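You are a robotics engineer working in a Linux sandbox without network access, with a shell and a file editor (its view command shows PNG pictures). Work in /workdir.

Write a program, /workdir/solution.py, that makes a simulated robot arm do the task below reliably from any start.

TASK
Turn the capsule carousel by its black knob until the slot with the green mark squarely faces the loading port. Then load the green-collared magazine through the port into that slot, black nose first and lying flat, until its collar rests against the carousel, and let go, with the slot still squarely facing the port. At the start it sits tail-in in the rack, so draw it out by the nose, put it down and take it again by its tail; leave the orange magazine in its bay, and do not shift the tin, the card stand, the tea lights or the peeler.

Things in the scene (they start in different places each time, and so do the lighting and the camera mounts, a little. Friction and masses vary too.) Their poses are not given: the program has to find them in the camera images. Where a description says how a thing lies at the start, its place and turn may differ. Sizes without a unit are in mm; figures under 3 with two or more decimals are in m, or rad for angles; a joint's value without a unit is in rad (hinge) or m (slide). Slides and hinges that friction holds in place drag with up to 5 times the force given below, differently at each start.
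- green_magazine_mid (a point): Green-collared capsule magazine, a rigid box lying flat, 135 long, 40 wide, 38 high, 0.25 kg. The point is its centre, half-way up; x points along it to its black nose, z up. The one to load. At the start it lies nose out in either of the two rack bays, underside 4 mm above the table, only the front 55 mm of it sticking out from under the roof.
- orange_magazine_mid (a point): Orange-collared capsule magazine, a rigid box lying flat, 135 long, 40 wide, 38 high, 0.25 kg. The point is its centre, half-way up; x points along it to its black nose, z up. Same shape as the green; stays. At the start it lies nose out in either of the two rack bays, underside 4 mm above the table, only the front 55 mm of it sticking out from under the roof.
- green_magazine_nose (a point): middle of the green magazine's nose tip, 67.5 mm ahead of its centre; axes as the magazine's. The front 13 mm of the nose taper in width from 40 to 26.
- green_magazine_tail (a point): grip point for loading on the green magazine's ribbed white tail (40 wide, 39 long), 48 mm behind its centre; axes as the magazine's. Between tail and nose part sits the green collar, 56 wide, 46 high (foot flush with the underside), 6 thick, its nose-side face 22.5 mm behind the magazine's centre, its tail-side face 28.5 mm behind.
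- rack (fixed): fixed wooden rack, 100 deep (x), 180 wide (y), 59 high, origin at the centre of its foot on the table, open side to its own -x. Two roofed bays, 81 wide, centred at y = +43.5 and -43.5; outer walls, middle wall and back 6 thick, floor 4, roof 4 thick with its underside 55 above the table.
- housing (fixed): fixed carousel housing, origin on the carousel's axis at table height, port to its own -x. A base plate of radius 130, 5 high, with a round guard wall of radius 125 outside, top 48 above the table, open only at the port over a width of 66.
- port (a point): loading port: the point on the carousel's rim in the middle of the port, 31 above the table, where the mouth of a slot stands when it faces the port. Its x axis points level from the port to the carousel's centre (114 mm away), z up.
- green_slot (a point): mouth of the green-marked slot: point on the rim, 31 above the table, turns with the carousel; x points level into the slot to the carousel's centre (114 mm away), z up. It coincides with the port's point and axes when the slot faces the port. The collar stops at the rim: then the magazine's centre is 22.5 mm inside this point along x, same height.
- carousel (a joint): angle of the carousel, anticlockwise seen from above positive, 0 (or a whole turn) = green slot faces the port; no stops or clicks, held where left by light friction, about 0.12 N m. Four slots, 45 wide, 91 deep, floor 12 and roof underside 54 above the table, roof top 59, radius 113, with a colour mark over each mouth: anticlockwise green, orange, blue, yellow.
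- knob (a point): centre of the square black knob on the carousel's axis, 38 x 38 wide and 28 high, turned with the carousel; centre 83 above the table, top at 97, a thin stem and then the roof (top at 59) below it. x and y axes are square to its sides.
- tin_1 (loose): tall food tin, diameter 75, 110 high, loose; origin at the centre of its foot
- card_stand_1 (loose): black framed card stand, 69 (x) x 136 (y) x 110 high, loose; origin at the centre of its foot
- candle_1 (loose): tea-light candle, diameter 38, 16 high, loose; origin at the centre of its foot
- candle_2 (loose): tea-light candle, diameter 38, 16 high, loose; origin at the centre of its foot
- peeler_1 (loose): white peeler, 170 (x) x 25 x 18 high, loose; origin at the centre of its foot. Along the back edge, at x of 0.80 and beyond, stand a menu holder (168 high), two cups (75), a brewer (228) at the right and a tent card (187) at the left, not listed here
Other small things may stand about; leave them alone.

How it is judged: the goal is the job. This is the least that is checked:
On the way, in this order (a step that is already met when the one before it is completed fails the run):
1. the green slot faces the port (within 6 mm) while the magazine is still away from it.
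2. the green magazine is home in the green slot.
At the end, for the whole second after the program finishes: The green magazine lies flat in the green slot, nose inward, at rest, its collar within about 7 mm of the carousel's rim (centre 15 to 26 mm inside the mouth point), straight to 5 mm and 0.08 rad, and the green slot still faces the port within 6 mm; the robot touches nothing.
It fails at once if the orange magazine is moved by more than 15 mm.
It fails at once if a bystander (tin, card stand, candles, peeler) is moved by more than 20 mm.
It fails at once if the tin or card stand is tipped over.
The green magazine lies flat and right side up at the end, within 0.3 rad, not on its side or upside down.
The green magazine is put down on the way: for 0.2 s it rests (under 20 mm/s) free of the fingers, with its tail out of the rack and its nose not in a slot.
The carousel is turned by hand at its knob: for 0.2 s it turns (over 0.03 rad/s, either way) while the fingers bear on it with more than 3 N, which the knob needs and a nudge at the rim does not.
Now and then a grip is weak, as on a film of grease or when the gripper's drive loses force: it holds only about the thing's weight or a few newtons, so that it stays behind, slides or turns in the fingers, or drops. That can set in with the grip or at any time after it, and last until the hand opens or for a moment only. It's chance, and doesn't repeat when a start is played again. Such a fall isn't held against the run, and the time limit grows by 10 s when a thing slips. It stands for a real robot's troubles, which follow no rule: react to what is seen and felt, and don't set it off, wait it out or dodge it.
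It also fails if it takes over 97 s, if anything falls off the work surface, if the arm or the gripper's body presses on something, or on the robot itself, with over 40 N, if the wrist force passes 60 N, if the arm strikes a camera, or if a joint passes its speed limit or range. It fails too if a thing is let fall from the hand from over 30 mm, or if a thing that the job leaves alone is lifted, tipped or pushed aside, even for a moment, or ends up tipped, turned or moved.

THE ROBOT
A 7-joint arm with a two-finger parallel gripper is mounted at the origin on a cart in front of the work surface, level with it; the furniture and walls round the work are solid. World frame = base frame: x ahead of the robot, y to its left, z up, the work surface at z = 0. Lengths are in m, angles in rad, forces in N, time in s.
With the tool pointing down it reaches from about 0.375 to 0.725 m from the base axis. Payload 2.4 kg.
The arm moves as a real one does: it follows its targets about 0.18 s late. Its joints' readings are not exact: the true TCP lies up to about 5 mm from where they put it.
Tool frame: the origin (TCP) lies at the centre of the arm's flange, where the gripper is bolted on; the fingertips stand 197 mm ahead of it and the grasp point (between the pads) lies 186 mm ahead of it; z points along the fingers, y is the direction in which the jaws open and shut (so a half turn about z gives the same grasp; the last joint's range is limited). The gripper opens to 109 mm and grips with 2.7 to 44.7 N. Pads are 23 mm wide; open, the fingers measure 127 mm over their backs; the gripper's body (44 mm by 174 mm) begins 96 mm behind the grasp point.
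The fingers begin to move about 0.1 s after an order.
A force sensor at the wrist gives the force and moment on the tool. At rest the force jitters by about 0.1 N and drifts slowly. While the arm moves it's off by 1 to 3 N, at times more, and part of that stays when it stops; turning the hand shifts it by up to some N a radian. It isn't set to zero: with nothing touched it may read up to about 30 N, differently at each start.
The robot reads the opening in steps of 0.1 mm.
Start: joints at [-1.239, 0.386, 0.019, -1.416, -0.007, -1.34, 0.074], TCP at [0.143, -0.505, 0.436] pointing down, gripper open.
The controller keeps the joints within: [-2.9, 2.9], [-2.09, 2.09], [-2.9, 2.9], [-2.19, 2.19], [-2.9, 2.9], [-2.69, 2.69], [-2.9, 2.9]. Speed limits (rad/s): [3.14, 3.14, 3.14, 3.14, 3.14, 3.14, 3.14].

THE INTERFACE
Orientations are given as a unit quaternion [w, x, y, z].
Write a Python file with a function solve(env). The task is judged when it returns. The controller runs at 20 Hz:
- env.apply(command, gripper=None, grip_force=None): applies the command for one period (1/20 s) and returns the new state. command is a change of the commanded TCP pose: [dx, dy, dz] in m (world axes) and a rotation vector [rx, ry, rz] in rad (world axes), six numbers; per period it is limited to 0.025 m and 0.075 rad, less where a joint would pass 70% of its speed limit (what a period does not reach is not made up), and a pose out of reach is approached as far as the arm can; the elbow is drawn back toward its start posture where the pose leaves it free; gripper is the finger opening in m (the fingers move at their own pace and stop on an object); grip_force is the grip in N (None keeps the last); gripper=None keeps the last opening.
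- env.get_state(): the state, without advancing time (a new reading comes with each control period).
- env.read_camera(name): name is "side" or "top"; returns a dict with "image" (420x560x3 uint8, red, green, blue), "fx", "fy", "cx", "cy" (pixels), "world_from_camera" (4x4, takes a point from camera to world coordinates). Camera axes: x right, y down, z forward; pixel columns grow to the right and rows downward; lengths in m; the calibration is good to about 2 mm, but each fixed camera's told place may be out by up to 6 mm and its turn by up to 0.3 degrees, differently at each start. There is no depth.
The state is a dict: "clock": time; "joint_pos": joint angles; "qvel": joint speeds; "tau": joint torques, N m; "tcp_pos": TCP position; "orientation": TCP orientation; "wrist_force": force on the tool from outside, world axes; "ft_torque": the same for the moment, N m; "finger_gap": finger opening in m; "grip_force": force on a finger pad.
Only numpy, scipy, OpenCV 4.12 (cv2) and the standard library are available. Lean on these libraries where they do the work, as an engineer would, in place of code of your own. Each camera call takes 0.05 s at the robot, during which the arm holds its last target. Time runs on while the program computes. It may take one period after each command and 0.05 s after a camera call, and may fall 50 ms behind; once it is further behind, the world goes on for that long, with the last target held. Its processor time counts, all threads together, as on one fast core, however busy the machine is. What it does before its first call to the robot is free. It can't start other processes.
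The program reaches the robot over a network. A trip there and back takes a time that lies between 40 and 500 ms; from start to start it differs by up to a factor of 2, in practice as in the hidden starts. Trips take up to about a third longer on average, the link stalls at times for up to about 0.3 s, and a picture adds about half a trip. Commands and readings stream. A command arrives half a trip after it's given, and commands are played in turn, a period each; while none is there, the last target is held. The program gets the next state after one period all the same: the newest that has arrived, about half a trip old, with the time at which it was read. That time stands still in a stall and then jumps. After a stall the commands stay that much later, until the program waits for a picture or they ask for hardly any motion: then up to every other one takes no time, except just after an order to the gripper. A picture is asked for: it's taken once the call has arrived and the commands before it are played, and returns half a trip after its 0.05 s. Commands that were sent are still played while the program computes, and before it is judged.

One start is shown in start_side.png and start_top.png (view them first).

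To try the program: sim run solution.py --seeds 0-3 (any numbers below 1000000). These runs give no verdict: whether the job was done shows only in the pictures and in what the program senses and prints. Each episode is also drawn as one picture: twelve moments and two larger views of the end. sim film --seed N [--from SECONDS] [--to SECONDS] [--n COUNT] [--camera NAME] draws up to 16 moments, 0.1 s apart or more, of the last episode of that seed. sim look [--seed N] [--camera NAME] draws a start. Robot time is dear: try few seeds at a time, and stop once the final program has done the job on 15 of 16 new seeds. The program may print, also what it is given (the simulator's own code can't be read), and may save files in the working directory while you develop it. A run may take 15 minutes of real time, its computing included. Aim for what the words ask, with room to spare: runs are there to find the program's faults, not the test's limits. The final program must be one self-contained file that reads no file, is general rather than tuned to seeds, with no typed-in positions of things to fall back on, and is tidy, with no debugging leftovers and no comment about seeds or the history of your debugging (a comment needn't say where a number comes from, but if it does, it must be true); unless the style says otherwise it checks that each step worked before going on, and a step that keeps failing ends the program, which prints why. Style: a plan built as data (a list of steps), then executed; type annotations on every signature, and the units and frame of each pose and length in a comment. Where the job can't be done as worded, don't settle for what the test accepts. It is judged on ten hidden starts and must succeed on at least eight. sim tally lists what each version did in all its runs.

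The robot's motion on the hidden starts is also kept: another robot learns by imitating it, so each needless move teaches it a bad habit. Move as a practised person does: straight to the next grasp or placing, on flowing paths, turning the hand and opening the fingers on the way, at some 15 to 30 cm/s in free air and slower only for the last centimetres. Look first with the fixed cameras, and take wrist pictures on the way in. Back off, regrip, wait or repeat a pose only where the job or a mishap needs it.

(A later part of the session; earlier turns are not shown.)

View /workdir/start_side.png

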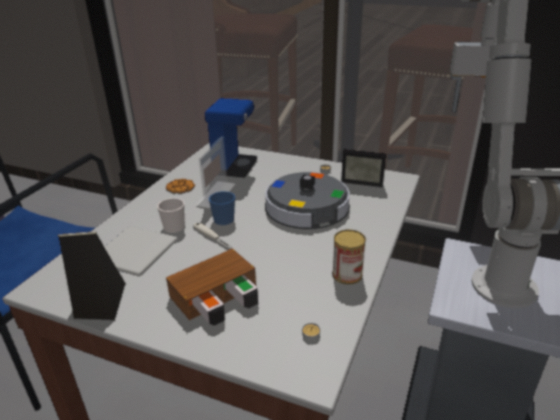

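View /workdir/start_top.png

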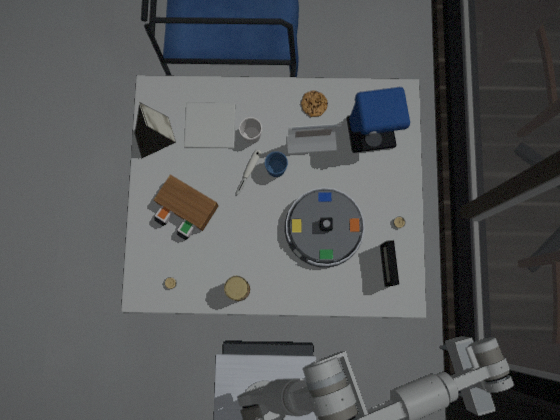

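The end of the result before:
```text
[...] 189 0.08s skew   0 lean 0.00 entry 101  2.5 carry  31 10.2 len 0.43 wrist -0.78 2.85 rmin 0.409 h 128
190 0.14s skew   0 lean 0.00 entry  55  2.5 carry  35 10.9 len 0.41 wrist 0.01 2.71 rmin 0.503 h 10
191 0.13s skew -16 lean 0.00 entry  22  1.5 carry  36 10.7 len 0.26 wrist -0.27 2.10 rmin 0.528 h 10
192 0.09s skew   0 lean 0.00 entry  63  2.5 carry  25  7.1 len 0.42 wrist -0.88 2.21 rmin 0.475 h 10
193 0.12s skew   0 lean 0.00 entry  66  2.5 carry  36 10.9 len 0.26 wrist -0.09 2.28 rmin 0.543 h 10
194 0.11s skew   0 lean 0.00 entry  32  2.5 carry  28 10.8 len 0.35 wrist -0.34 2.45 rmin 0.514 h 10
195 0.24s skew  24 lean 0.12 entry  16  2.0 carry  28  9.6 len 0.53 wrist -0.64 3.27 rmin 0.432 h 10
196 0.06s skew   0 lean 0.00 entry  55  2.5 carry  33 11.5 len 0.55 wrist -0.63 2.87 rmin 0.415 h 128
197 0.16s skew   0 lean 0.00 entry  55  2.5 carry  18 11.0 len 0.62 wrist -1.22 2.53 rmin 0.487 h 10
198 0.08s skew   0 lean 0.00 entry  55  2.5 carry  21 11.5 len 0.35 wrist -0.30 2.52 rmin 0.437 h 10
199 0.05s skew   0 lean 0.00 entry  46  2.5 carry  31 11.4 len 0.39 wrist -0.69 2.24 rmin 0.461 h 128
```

```bash
cd /workdir; cat > src/d_arm.py <<'E'
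# ---------------------------------------------------------------------------------- moving

# A hand pose is [x, y, z, yaw, lean]: the grasp point (m), the direction of the tool's x axis
# (rad) and the flange's lean towards that direction (rad). The jaws shut across it.
HAND_LENGTH = np.array([1.0, 1.0, 1.0, 0.21, 0.33])  # m of path that a change of each counts as
FREE_SPEED, LANDING_SPEED = 0.28, 0.08  # m/s
ACCELERATION = 0.6  # m/s2
CRUISE_HEIGHT = 0.148  # m, of the grasp point, with the fingertips above the tin and the card stand


def flange(hand: np.ndarray) -> tuple[np.ndarray, Rotation]:
    """Position (m) and orientation of the TCP for a hand pose, in the same frame."""
    rotation = Rotation.from_euler("ZYX", [hand[3], hand[4], np.pi])
    return hand[:3] - rotation.apply([0.0, 0.0, TOOL_LENGTH]), rotation


def timetable(path: np.ndarray, speeds: Any) -> np.ndarray:
    """One hand pose per period along a dense path of them, within speeds (m/s), from rest to rest."""
    along = lengths(path, HAND_LENGTH)
    even = np.linspace(0, along[-1], int(along[-1] / 0.001) + 5)
    path, step = interpolate.interp1d(along, path, axis=0)(even), even[1]
    bend = ndimage.gaussian_filter1d(np.gradient(path[:, :3], step, axis=0), 3, axis=0, order=1, mode="nearest") / step
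    squared = np.minimum(np.interp(even, along, np.broadcast_to(speeds, along.shape)) ** 2,
                         ACCELERATION / (np.linalg.norm(bend, axis=1) + 1e-3))
    squared[[0, -1]] = 0.0
    gain = 2 * ACCELERATION * even
    speed = np.sqrt(np.maximum(np.minimum(np.minimum.accumulate(squared - gain) + gain,
                                          np.minimum.accumulate((squared + gain)[::-1])[::-1] - gain), 0))
    times = np.r_[0.0, np.cumsum(2 * step / (speed[1:] + speed[:-1]))]
    ticks = np.arange(-1, np.ceil(times[-1] / PERIOD) + 3) * PERIOD
    poses = interpolate.interp1d(times, path, axis=0)(np.clip(ticks, 0, times[-1]))
    return ndimage.convolve1d(poses, [0.25, 0.5, 0.25], axis=0, mode="nearest")[1:-1]


class Arm:
    """The robot, commanded and read in hand poses of the scene frame."""

    def __init__(self, env: Any) -> None:
        self.env = env
        self.state = env.get_state()
        self.offset = 0j  # m, robot frame minus scene frame
        self.hand = np.zeros(5)  # the commanded pose
        self.adopt_reading()

    def in_robot_frame(self, hand: np.ndarray, sign: int = 1) -> np.ndarray:
        """The hand pose taken from the scene frame to the robot's, or back with a sign of -1."""
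        return hand + sign * np.array([self.offset.real, self.offset.imag, 0.0, 0.0, 0.0])

    def felt(self) -> np.ndarray:
        """The hand pose that the joints last reported."""
        rotation = Rotation.from_quat(self.state["orientation"], scalar_first=True)
        yaw, lean, _ = rotation.as_euler("ZYX")
        point = self.state["tcp_pos"] + rotation.apply([0.0, 0.0, TOOL_LENGTH])
        return self.in_robot_frame(np.r_[point, self.hand[3] + wrap(yaw - self.hand[3]), lean], -1)

    def adopt_reading(self) -> None:
        """Take the reading for the commanded pose; for an arm at rest that touches nothing."""
        self.hand = self.felt()

    def shift_frame(self, change: complex) -> None:
        """Correct the offset (m) between the frames without moving."""
        self.offset += change
        self.hand = self.hand - [change.real, change.imag, 0.0, 0.0, 0.0]

    def send(self, hand: np.ndarray, opening: Optional[float] = None, force: Optional[float] = None) -> None:
        """Command a hand pose, and perhaps an opening (m) and a grip (N), for one period."""
        (old_point, old_rotation), (point, rotation) = flange(self.hand), flange(hand)
        self.state = self.env.apply(np.r_[point - old_point, (rotation * old_rotation.inv()).as_rotvec()],
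                                    gripper=opening, grip_force=force)
        self.hand = hand.copy()

    def hold(self, periods: int, opening: Optional[float] = None, force: Optional[float] = None) -> None:
        """Stay put for some periods, perhaps with an order for an opening (m) and a grip (N)."""
        self.send(self.hand, opening, force)
        for _ in range(periods - 1):
            self.send(self.hand)

    def follow(self, path: np.ndarray, speeds: Any, stop: Callable[[], bool] = lambda: False,
               opening: Optional[float] = None) -> bool:
        """Run along hand poses within speeds (m/s); True if the stop condition cut it short."""
        for hand in timetable(path, speeds):
            self.send(hand, opening)
            opening = None
            if stop():
                return True
        return False

    def slide(self, goal: np.ndarray, speed: float) -> None:
        """Go straight to a hand pose at up to a speed (m/s)."""
        self.follow(np.array([self.hand, goal]), speed)

    def hop(self, goal: np.ndarray, height: float, opening: Optional[float] = None) -> None:
        """Go up, across at a height (m) and down to a hand pose, setting the opening (m) on the way."""
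        above = np.array([self.hand, goal])
        above[:, 2] = np.maximum(above[:, 2], height)
        path = rounded_path(np.vstack([self.hand, above, goal]), HAND_LENGTH, 0.04)
        along = lengths(path, HAND_LENGTH)
        self.follow(path, np.interp(along[-1] - along, [0.012, 0.06], [LANDING_SPEED, FREE_SPEED]), opening=opening)

    def close(self, force: float) -> float:
        """Shut the fingers with a force (N) and return the gap (m) at which they come to rest."""
        self.hold(1, 0.0, force)
        start, readings = self.state["finger_gap"], {}
        for _ in range(40):
            self.send(self.hand)
            readings[self.state["clock"]] = self.state["finger_gap"]
            recent = list(readings.values())[-2:]
            if len(recent) == 2 and np.ptp(recent) < 0.0004 and (recent[1] < start - 0.002 or self.state["grip_force"] > 2):
                break
        return self.state["finger_gap"]

    def look(self, camera: str) -> dict:
        """Take a picture."""
        shot = self.env.read_camera(camera)
        self.state = self.env.get_state()
        return shot

    def force_along(self, direction: float, zero: np.ndarray) -> float:
        """The level force (N) on the tool along a direction (rad), less a zero reading (N)."""
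        return float((self.state["wrist_force"] - zero)[:2] @ [np.cos(direction), np.sin(direction)])

    def solids(self) -> list[Solid]:
        """The fingers and the gripper's body, roughly (scene frame)."""
        x, y, z, yaw, lean = self.hand
        pose, gap = np.array([x, y, yaw]), self.state["finger_gap"]
        blade = rectangle(-0.016 + 0.1 * min(lean, 0), 0.016 + 0.1 * max(lean, 0), 0.010)
        return [*(Solid(place(pose, blade + 1j * side * (gap + FINGER_THICKNESS) / 2), z - 0.013, z + 0.1) for side in (-1, 1)),
                Solid(place(pose, rectangle(-0.03, 0.03, 0.092) + 0.12 * lean), z + 0.09, z + 0.3)]


E
cat > src/e_job.py <<'E'
# --------------------------------------------------------------------------------- the job

class Job:
    """The moves of the job, and what they share."""

    def __init__(self, env: Any) -> None:
        self.arm = Arm(env)
        self.scene: Optional[Scene] = None
        self.side_shift = 0j  # m, of the side camera into the scene frame
        self.rest = np.zeros(3)  # pose (scene frame) at which the magazine is to be put down
        self.route: Optional[Route] = None  # the next one to run
        self.half_turns = 0  # of the hand's yaw from the magazine's heading
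        self.seated = False  # the collar was felt against the rim

    # What is the case

    def scene_known(self) -> bool:
        """The table has been read and there is a way to do the job."""
        return self.route is not None

    def slot_faces_port(self) -> bool:
        """The green slot was last seen square to the port."""
        return abs(wrap(self.scene.slot_angle - self.scene.port_angle)) * RIM_RADIUS < 0.0035

    def magazine_at_port(self) -> bool:
        """The magazine lies where it was to be put down, or nose in the slot."""
        pose = self.scene.magazine
        if self.scene.depth(pose) > -0.003:
            return True
        ends = np.array([-HALF_LENGTH, HALF_LENGTH])
        return bool(np.abs(place(pose, ends) - place(self.rest, ends)).max() < 0.035)

    def magazine_home(self) -> bool:
        """The collar was felt against the rim, and the magazine was seen to stay there."""
        return self.seated and self.scene.depth(self.scene.magazine) > HOME_DEPTH - 0.006

    # Looking

    def survey(self) -> None:
        """Read the table with both cameras and plan the magazine's way before anything moves."""
        self.scene, self.side_shift = read_scene(self.arm.look("top"), self.arm.look("side"))
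        self.rest = choose_rest(self.scene)
        self.route = plan_carry(self.scene, self.rest)

    def see_magazine(self, picture: Picture, guesses: Sequence[np.ndarray]) -> bool:
        """Look for the magazine near poses (scene frame), and note its pose if it is seen."""
        scene, found = self.scene, []
        for guess in guesses:
            nearer = [solid for solid in furniture(scene) if picture.eye[2] > 1.5 or
                      abs(solid.outline.mean() - complex(*picture.eye[:2])) < abs(place(guess) - complex(*picture.eye[:2]))]
            hidden = [*nearer, *self.arm.solids(), Solid(scene.axis + circle(RIM_RADIUS - 0.002), ROOF_HEIGHT, ROOF_HEIGHT)]
            if scene.depth(guess) < 0:
                hidden.append(Solid(place(scene.port, rectangle(0.0, 0.03, SLOT_HALF_WIDTH)), SLOT_FLOOR, SLOT_FLOOR))
            found.append(fit_magazine(picture, GREEN, guess, scene.floor(guess), hidden))
        pose, match = max(found, key=lambda item: item[1], default=(None, 0.0))
        if match > 0.85:
            scene.magazine = pose
        return match > 0.85

    def see_slot(self, picture: Picture) -> bool:
        """Note the green slot's direction if the picture shows it."""
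        angle = find_slot(picture, self.scene.axis)
        if angle is not None:
            self.scene.slot_angle = angle
        return angle is not None

    def look_from_aside(self) -> None:
        """Take the arm out of the top camera's way and find the magazine and the slot afresh."""
        arm, scene = self.arm, self.scene
        bearing = np.angle(complex(*arm.hand[:2]))
        aside = 0.48 * np.exp(1j * (bearing + 0.6 if bearing < 0.25 else bearing - 0.6))
        arm.hop(np.array([aside.real, aside.imag, CRUISE_HEIGHT, arm.hand[3], 0.0]), CRUISE_HEIGHT)
        arm.hold(3)
        top = Picture(arm.look("top"))
        self.see_slot(top)
        patches = [patch for patch in blobs(top.sample(top.tint(GREEN, 0.35), TABLE_MAP, HEIGHT) > 0.5, 3e-4)
                   if abs(patch.mean() - scene.axis) > RIM_RADIUS]
        guesses = [make_pose(patch.mean() - 0.012 * np.exp(1j * heading), heading)
                   for patch in sorted(patches, key=len)[-1:] for heading in box_pose(patch)[2] + np.pi * np.array([0.5, -0.5])]
        if not self.see_magazine(top, [scene.magazine, *guesses]):
            raise Impossible("the green magazine is not seen lying flat and right side up")

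    # The carousel

    def reach_knob(self) -> None:
        """Bring the open fingers down round the knob, turned so that one twist will do."""
        arm, scene = self.arm, self.scene
        turn, bearing = wrap(scene.port_angle - scene.slot_angle), np.angle(scene.axis)
        starts = wrap(scene.slot_angle - bearing + np.pi / 2 * np.arange(4)) + bearing
        starts = starts[np.maximum(np.abs(starts - bearing), np.abs(starts + turn - bearing)) < WRIST_RANGE]
        next_yaw = wrap(scene.magazine[2] + np.pi)
        yaw = min(starts, key=lambda start: abs(start - arm.hand[3]) + abs(start + turn - next_yaw))
        arm.hop(np.array([scene.axis.real, scene.axis.imag, KNOB_HEIGHT, yaw, 0.0]), CRUISE_HEIGHT, KNOB_OPENING)

    def grip_knob(self) -> None:
        """Close softly, move to the middle if one finger touched first, then grip."""
        arm = self.arm
        zero = arm.state["wrist_force"]
        spare = arm.close(SOFT_GRIP) - KNOB_WIDTH
        if not -0.003 < spare < 0.036:
            raise Mishap("the fingers missed the knob")
        if spare > 0.001:
            across = arm.hand[3] + np.pi / 2
            shift = np.sign(arm.force_along(across, zero)) * spare / 2 * np.exp(1j * across)
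            arm.slide(np.r_[arm.felt()[:2] + [shift.real, shift.imag], arm.hand[2:]], LANDING_SPEED)
        arm.hold(2, force=FIRM_GRIP)

    def turn_knob(self) -> None:
        """Twist the green slot round to the port, feeling for the true axis on the way.

        The knob pulls the hand on to a circle, axis + radius * exp(i yaw). Fitting that circle
        to the readings takes the strain off the wrist and ties the robot's frame to the scene's.
        """
        arm, scene = self.arm, self.scene
        end = arm.hand + [0.0, 0.0, 0.0, wrap(scene.port_angle - scene.slot_angle), 0.0]
        rows, points = [[0.0, 0.3]], [0j]  # a weak prior for a radius of nought
        centre, radius, slipping = complex(*arm.hand[:2]), 0.0, 0
        for hand in np.vstack([timetable(np.array([arm.hand, end]), FREE_SPEED), [end] * 3]):
            felt = arm.felt()
            seated = abs(arm.state["finger_gap"] - KNOB_WIDTH) < 0.001
            slipping = 0 if seated else slipping + 1
            if slipping > 12:
                raise Mishap("the knob slips in the fingers")
            if seated:
                rows.append([1.0, np.exp(1j * felt[3])])
                points.append(complex(*felt[:2]))
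                centre, radius = np.linalg.lstsq(np.array(rows), np.array(points), rcond=None)[0]
            goal = centre + radius * np.exp(1j * hand[3])
            hand[:2] = arm.hand[:2] + 0.3 * ([goal.real, goal.imag] - arm.hand[:2])
            arm.send(hand)
        arm.shift_frame(centre - scene.axis)

    def release_knob(self) -> None:
        """Let go and see where the slot stands."""
        self.arm.hold(4, KNOB_OPENING)
        if not self.see_slot(Picture(self.arm.look("side"), self.side_shift)):
            self.look_from_aside()

    # The magazine

    def hand_poses(self, grip: Grip, poses: np.ndarray, heights: Any) -> np.ndarray:
        """Hand poses for magazine poses (scene frame) with the underside at heights (m)."""
        points = place(poses, grip.x)
        return np.stack(np.broadcast_arrays(points.real, points.imag, heights + grip.height,
                                            poses[..., 2] + self.half_turns * np.pi,
                                            grip.lean * (-1) ** (self.half_turns % 2)), -1)

    def held_pose(self) -> np.ndarray:
        """Pose (scene frame) of the magazine if it sits in the hand as it was gripped."""
        x, y, _, yaw, _ = self.arm.hand
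        heading = yaw - self.half_turns * np.pi
        return make_pose(complex(x, y) - self.route.grip.x * np.exp(1j * heading), heading)

    def take(self, opening: float) -> None:
        """Grip the magazine at the start of the route, coming in with an opening (m)."""
        arm, route = self.arm, self.route
        twist = route.poses[:, 2] - np.angle(route.grip.wrist(route.poses))
        middle = -round((twist.min() + twist.max()) / 2 / np.pi)
        usable = [k for k in (middle - 1, middle + 1) if np.abs(twist + k * np.pi).max() < WRIST_STRETCH]
        self.half_turns = min([middle, *usable], key=lambda k: abs(route.poses[0, 2] + k * np.pi - arm.hand[3]))
        goal = self.hand_poses(route.grip, route.poses[0], self.scene.floor(route.poses[0]))
        along_magazine = np.linalg.norm(((goal - arm.hand) * HAND_LENGTH)[[0, 1, 3]]) < 0.12
        arm.hop(goal, goal[2] + 0.046 if along_magazine else CRUISE_HEIGHT, opening)
        if abs(arm.close(FIRM_GRIP) - 2 * HALF_WIDTH) > 0.003:
            raise Mishap("the fingers missed the magazine")

    def grip_failed(self) -> bool:
        """The magazine has left the pads, or they no longer press on it."""
        state = self.arm.state
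        return abs(state["finger_gap"] - 2 * HALF_WIDTH) > 0.003 or state["grip_force"] < FIRM_GRIP / 3

    def take_nose(self) -> None:
        """Grip the magazine by its nose."""
        if self.route.grip != BY_NOSE or not np.array_equal(self.route.poses[0, :2].round(4), self.scene.magazine[:2].round(4)):
            self.route = plan_carry(self.scene, self.rest)
        self.take(NOSE_OPENING)

    def carry_to_port(self) -> None:
        """Draw the magazine out, bring it round nose first to the port and set it on the table."""
        arm, route = self.arm, self.route
        along = lengths(np.c_[route.poses, route.heights], np.r_[TURN_LENGTH, 1.0])
        floor = self.scene.floor(route.poses[0])
        heights = floor + (route.heights - floor) * ramp(along / 0.006)
        heights -= (CARRY_HEIGHT - 0.004) * ramp(1 - (along[-1] - along) / 0.03)
        path = self.hand_poses(route.grip, np.vstack([route.poses, route.poses[-1]]), np.r_[heights, 0.0])
        speeds = np.minimum(route.speeds, np.interp(along[-1] - along, [0.0, 0.05], [0.04, CARRY_SPEED]))
        if arm.follow(path, np.r_[speeds, 0.04], self.grip_failed):
            arm.slide(self.hand_poses(route.grip, self.held_pose(), self.scene.floor(self.held_pose())), LANDING_SPEED)
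            raise Mishap("the magazine slipped on its way out")

    def release_magazine(self) -> None:
        """Let go and see where the magazine lies."""
        arm = self.arm
        self.scene.magazine = self.held_pose()
        arm.hold(4, TAIL_OPENING)
        side = Picture(arm.look("side"), self.side_shift)
        if not self.see_magazine(side, [self.scene.magazine]):
            self.look_from_aside()

    def take_tail(self) -> None:
        """Grip the magazine by its tail."""
        self.route = plan_entry(self.scene, self.scene.magazine)
        self.take(TAIL_OPENING)

    def push_home(self) -> None:
        """Lift the magazine to the slot and push it in until the collar is felt against the rim."""
        arm, route, scene = self.arm, self.route, self.scene
        path = np.vstack([arm.hand, self.hand_poses(route.grip, route.poses, route.heights)])
        zero = arm.state["wrist_force"]

        def resistance() -> float:
            return -arm.force_along(scene.port[2], zero)

        def blocked() -> bool:
            return resistance() > 8.0 or self.grip_failed()

        arm.follow(path, np.r_[route.speeds[0], route.speeds], blocked)
        stuck = arm.felt()
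        arm.slide(np.r_[stuck[:2], arm.hand[2:]], LANDING_SPEED)
        depth = scene.depth(self.held_pose())
        self.seated = depth > HOME_DEPTH - 0.010
        if not self.seated:
            back = np.flatnonzero(scene.depth(route.poses) < depth)[::-1] + 1
            arm.follow(np.vstack([arm.hand, path[back], path[0]]), LANDING_SPEED)
            raise Mishap(f"the magazine stuck with its nose {1000 * depth:.0f} mm past the rim")

    def withdraw(self) -> None:
        """Lift the open hand away and see that the slot still faces the port."""
        arm = self.arm
        arm.slide(np.r_[arm.hand[:2], CRUISE_HEIGHT, arm.hand[3:]], FREE_SPEED)
        self.see_slot(Picture(arm.look("side"), self.side_shift))


@dataclass
class Step:
    """One step of the plan."""

    name: str
    moves: list[Callable[[Job], None]]  # a mishap skips the rest of them
    ending: list[Callable[[Job], None]]  # runs after a mishap too: lets go and looks
    done: Callable[[Job], bool]
    tries: int


PLAN = [
    Step("survey the table", [Job.survey], [], Job.scene_known, 3),
    Step("turn the green slot to the port", [Job.reach_knob, Job.grip_knob, Job.turn_knob],
         [Job.release_knob], Job.slot_faces_port, 4),
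    Step("draw the magazine out and put it down", [Job.take_nose, Job.carry_to_port],
         [Job.release_magazine], Job.magazine_at_port, 4),
    Step("load the magazine by its tail", [Job.take_tail, Job.push_home],
         [Job.release_magazine, Job.withdraw], Job.magazine_home, 5),
]


def solve(env: Any) -> None:
    """Do the first step of the plan that is not yet done, until all are or one keeps failing."""
    job, tried = Job(env), Counter()
    try:
        while step := next((step for step in PLAN if not step.done(job)), None):
            if tried[step.name] == step.tries:
                raise Impossible(f"{step.tries} tries to {step.name} have failed")
            tried[step.name] += 1
            try:
                for move in step.moves:
                    move(job)
            except Mishap as mishap:
                print(f"While trying to {step.name}: {mishap}.")
            for move in step.ending:
                move(job)
    except Impossible as reason:
        print(f"Stopped: {reason}.")
    else:
        print("Done: the green magazine is home and its slot faces the port.")
E
sed -i 's|^LEANS = |WRIST_STRETCH = 3.25  # rad, the same with help from the elbow\nLEANS = |' src/a_head.py
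cat > src/z_log.py <<'E'


# ---- development logging
import pickle, time, os
_solve = solve
class _Rec:
    def __init__(s, env): s.env=env; s.L=[]; s.P=[]; s.tag=''; s.job=None
    def get_state(s): return s.env.get_state()
    def apply(s,c,gripper=None,grip_force=None):
        st=s.env.apply(c,gripper=gripper,grip_force=grip_force); s.L.append((s.tag,s.job.arm.hand.copy(),s.job.arm.felt(),st)); return st
    def read_camera(s,n):
        r=s.env.read_camera(n); s.P.append((s.tag,n,r,s.job.arm.hand.copy(),s.env.get_state(),None if s.job.scene is None else dict(s.job.scene.__dict__),s.job.side_shift)); return r
def solve(env):
    rec=_Rec(env); np.set_printoptions(precision=1,suppress=True,linewidth=200)
    def wrapm(m):
        def f(job):
            rec.tag=m.__name__; rec.job=job
            try: m(job)
            finally:
                a=job.arm;s=job.scene;x='';n=m.__name__
                if n=='survey' and job.route: x='axis %.4f %.4f turn %.0f skew %.0f h %.0f shift %.1f %.1f'%(s.axis.real,s.axis.imag,np.degrees(wrap(s.port_angle-s.slot_angle)),np.degrees(wrap(job.rest[2]-s.port[2])),job.route.heights.max()*1e3,job.side_shift.real*1e3,job.side_shift.imag*1e3)
                if n=='turn_knob': x='offset %.1f %.1f'%(a.offset.real*1e3,a.offset.imag*1e3)
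                if n in('release_knob','withdraw'): x='slot err mm %.1f'%(wrap(s.slot_angle-s.port_angle)*114)
                if n=='release_magazine':
                    d=relative(job.held_pose(),place(s.magazine)); x='seen-held %.1f %.1f %.1fdeg depth %.1f match %s'%(d.real*1e3,d.imag*1e3,np.degrees(wrap(s.magazine[2]-job.held_pose()[2])),s.depth(s.magazine)*1e3,M[-3:]);M.clear()
                if n=='push_home': x='depth %.1f lean %.2f'%(s.depth(job.held_pose())*1e3,job.route.grip.lean)
                if n=='survey': M.clear()
                if x: print('%.1f %s %s'%(a.state['clock'],n,x))
        return f
    M=[]; global fit_magazine; _fm=fit_magazine
    def fit_magazine(*a):
        r=_fm(*a);M.append(round(float(r[1]),2));return r
    old=[(st.moves,st.ending) for st in PLAN]
    for st in PLAN: st.moves=[wrapm(m) for m in st.moves]; st.ending=[wrapm(m) for m in st.ending]
    try: _solve(rec)
    finally:
        for st,o in zip(PLAN,old): st.moves,st.ending=o
        fit_magazine=_fm
        k=len([f for f in os.listdir('log') if f.startswith('r')]); pickle.dump((rec.L,rec.P),open('log/r%d.pkl'%k,'wb')); print('log',k)
E
cat > build.sh <<'E'
cat src/[a-e]_*.py > solution.py; cat solution.py src/z_log.py > logged.py
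E
sh build.sh; sim run logged.py --seeds 12
```

```text
seed 12: ran (27.32 s, 0.28 s of it while the program computed)
  peaks (forces smoothed over 0.04 s; joint_speed as a share of its limit): {'wrist_N': 11.18, 'joint_speed': 0.41}
  printed:
    0.3 survey axis 0.6184 -0.0566 turn -138 skew 0 h 10 shift -1.6 1.5
    7.3 turn_knob offset -2.5 -4.0
    7.6 release_knob slot err mm 6.0
    10.3 turn_knob offset -3.5 -5.0
    10.7 release_knob slot err mm 1.7
    18.5 release_magazine seen-held -1.8 -3.2 1.3deg depth -33.8 match [0.97]
    24.5 push_home depth 89.7 lean 0.00
    24.8 release_magazine seen-held 3.3 -2.8 0.1deg depth 92.7 match [1.0]
    26.0 withdraw slot err mm -1.1
    Done: the green magazine is home and its slot faces the port.
    log 0
seed 12 drawn, picture: /workdir/pics/film_19_12.png
1 run
```

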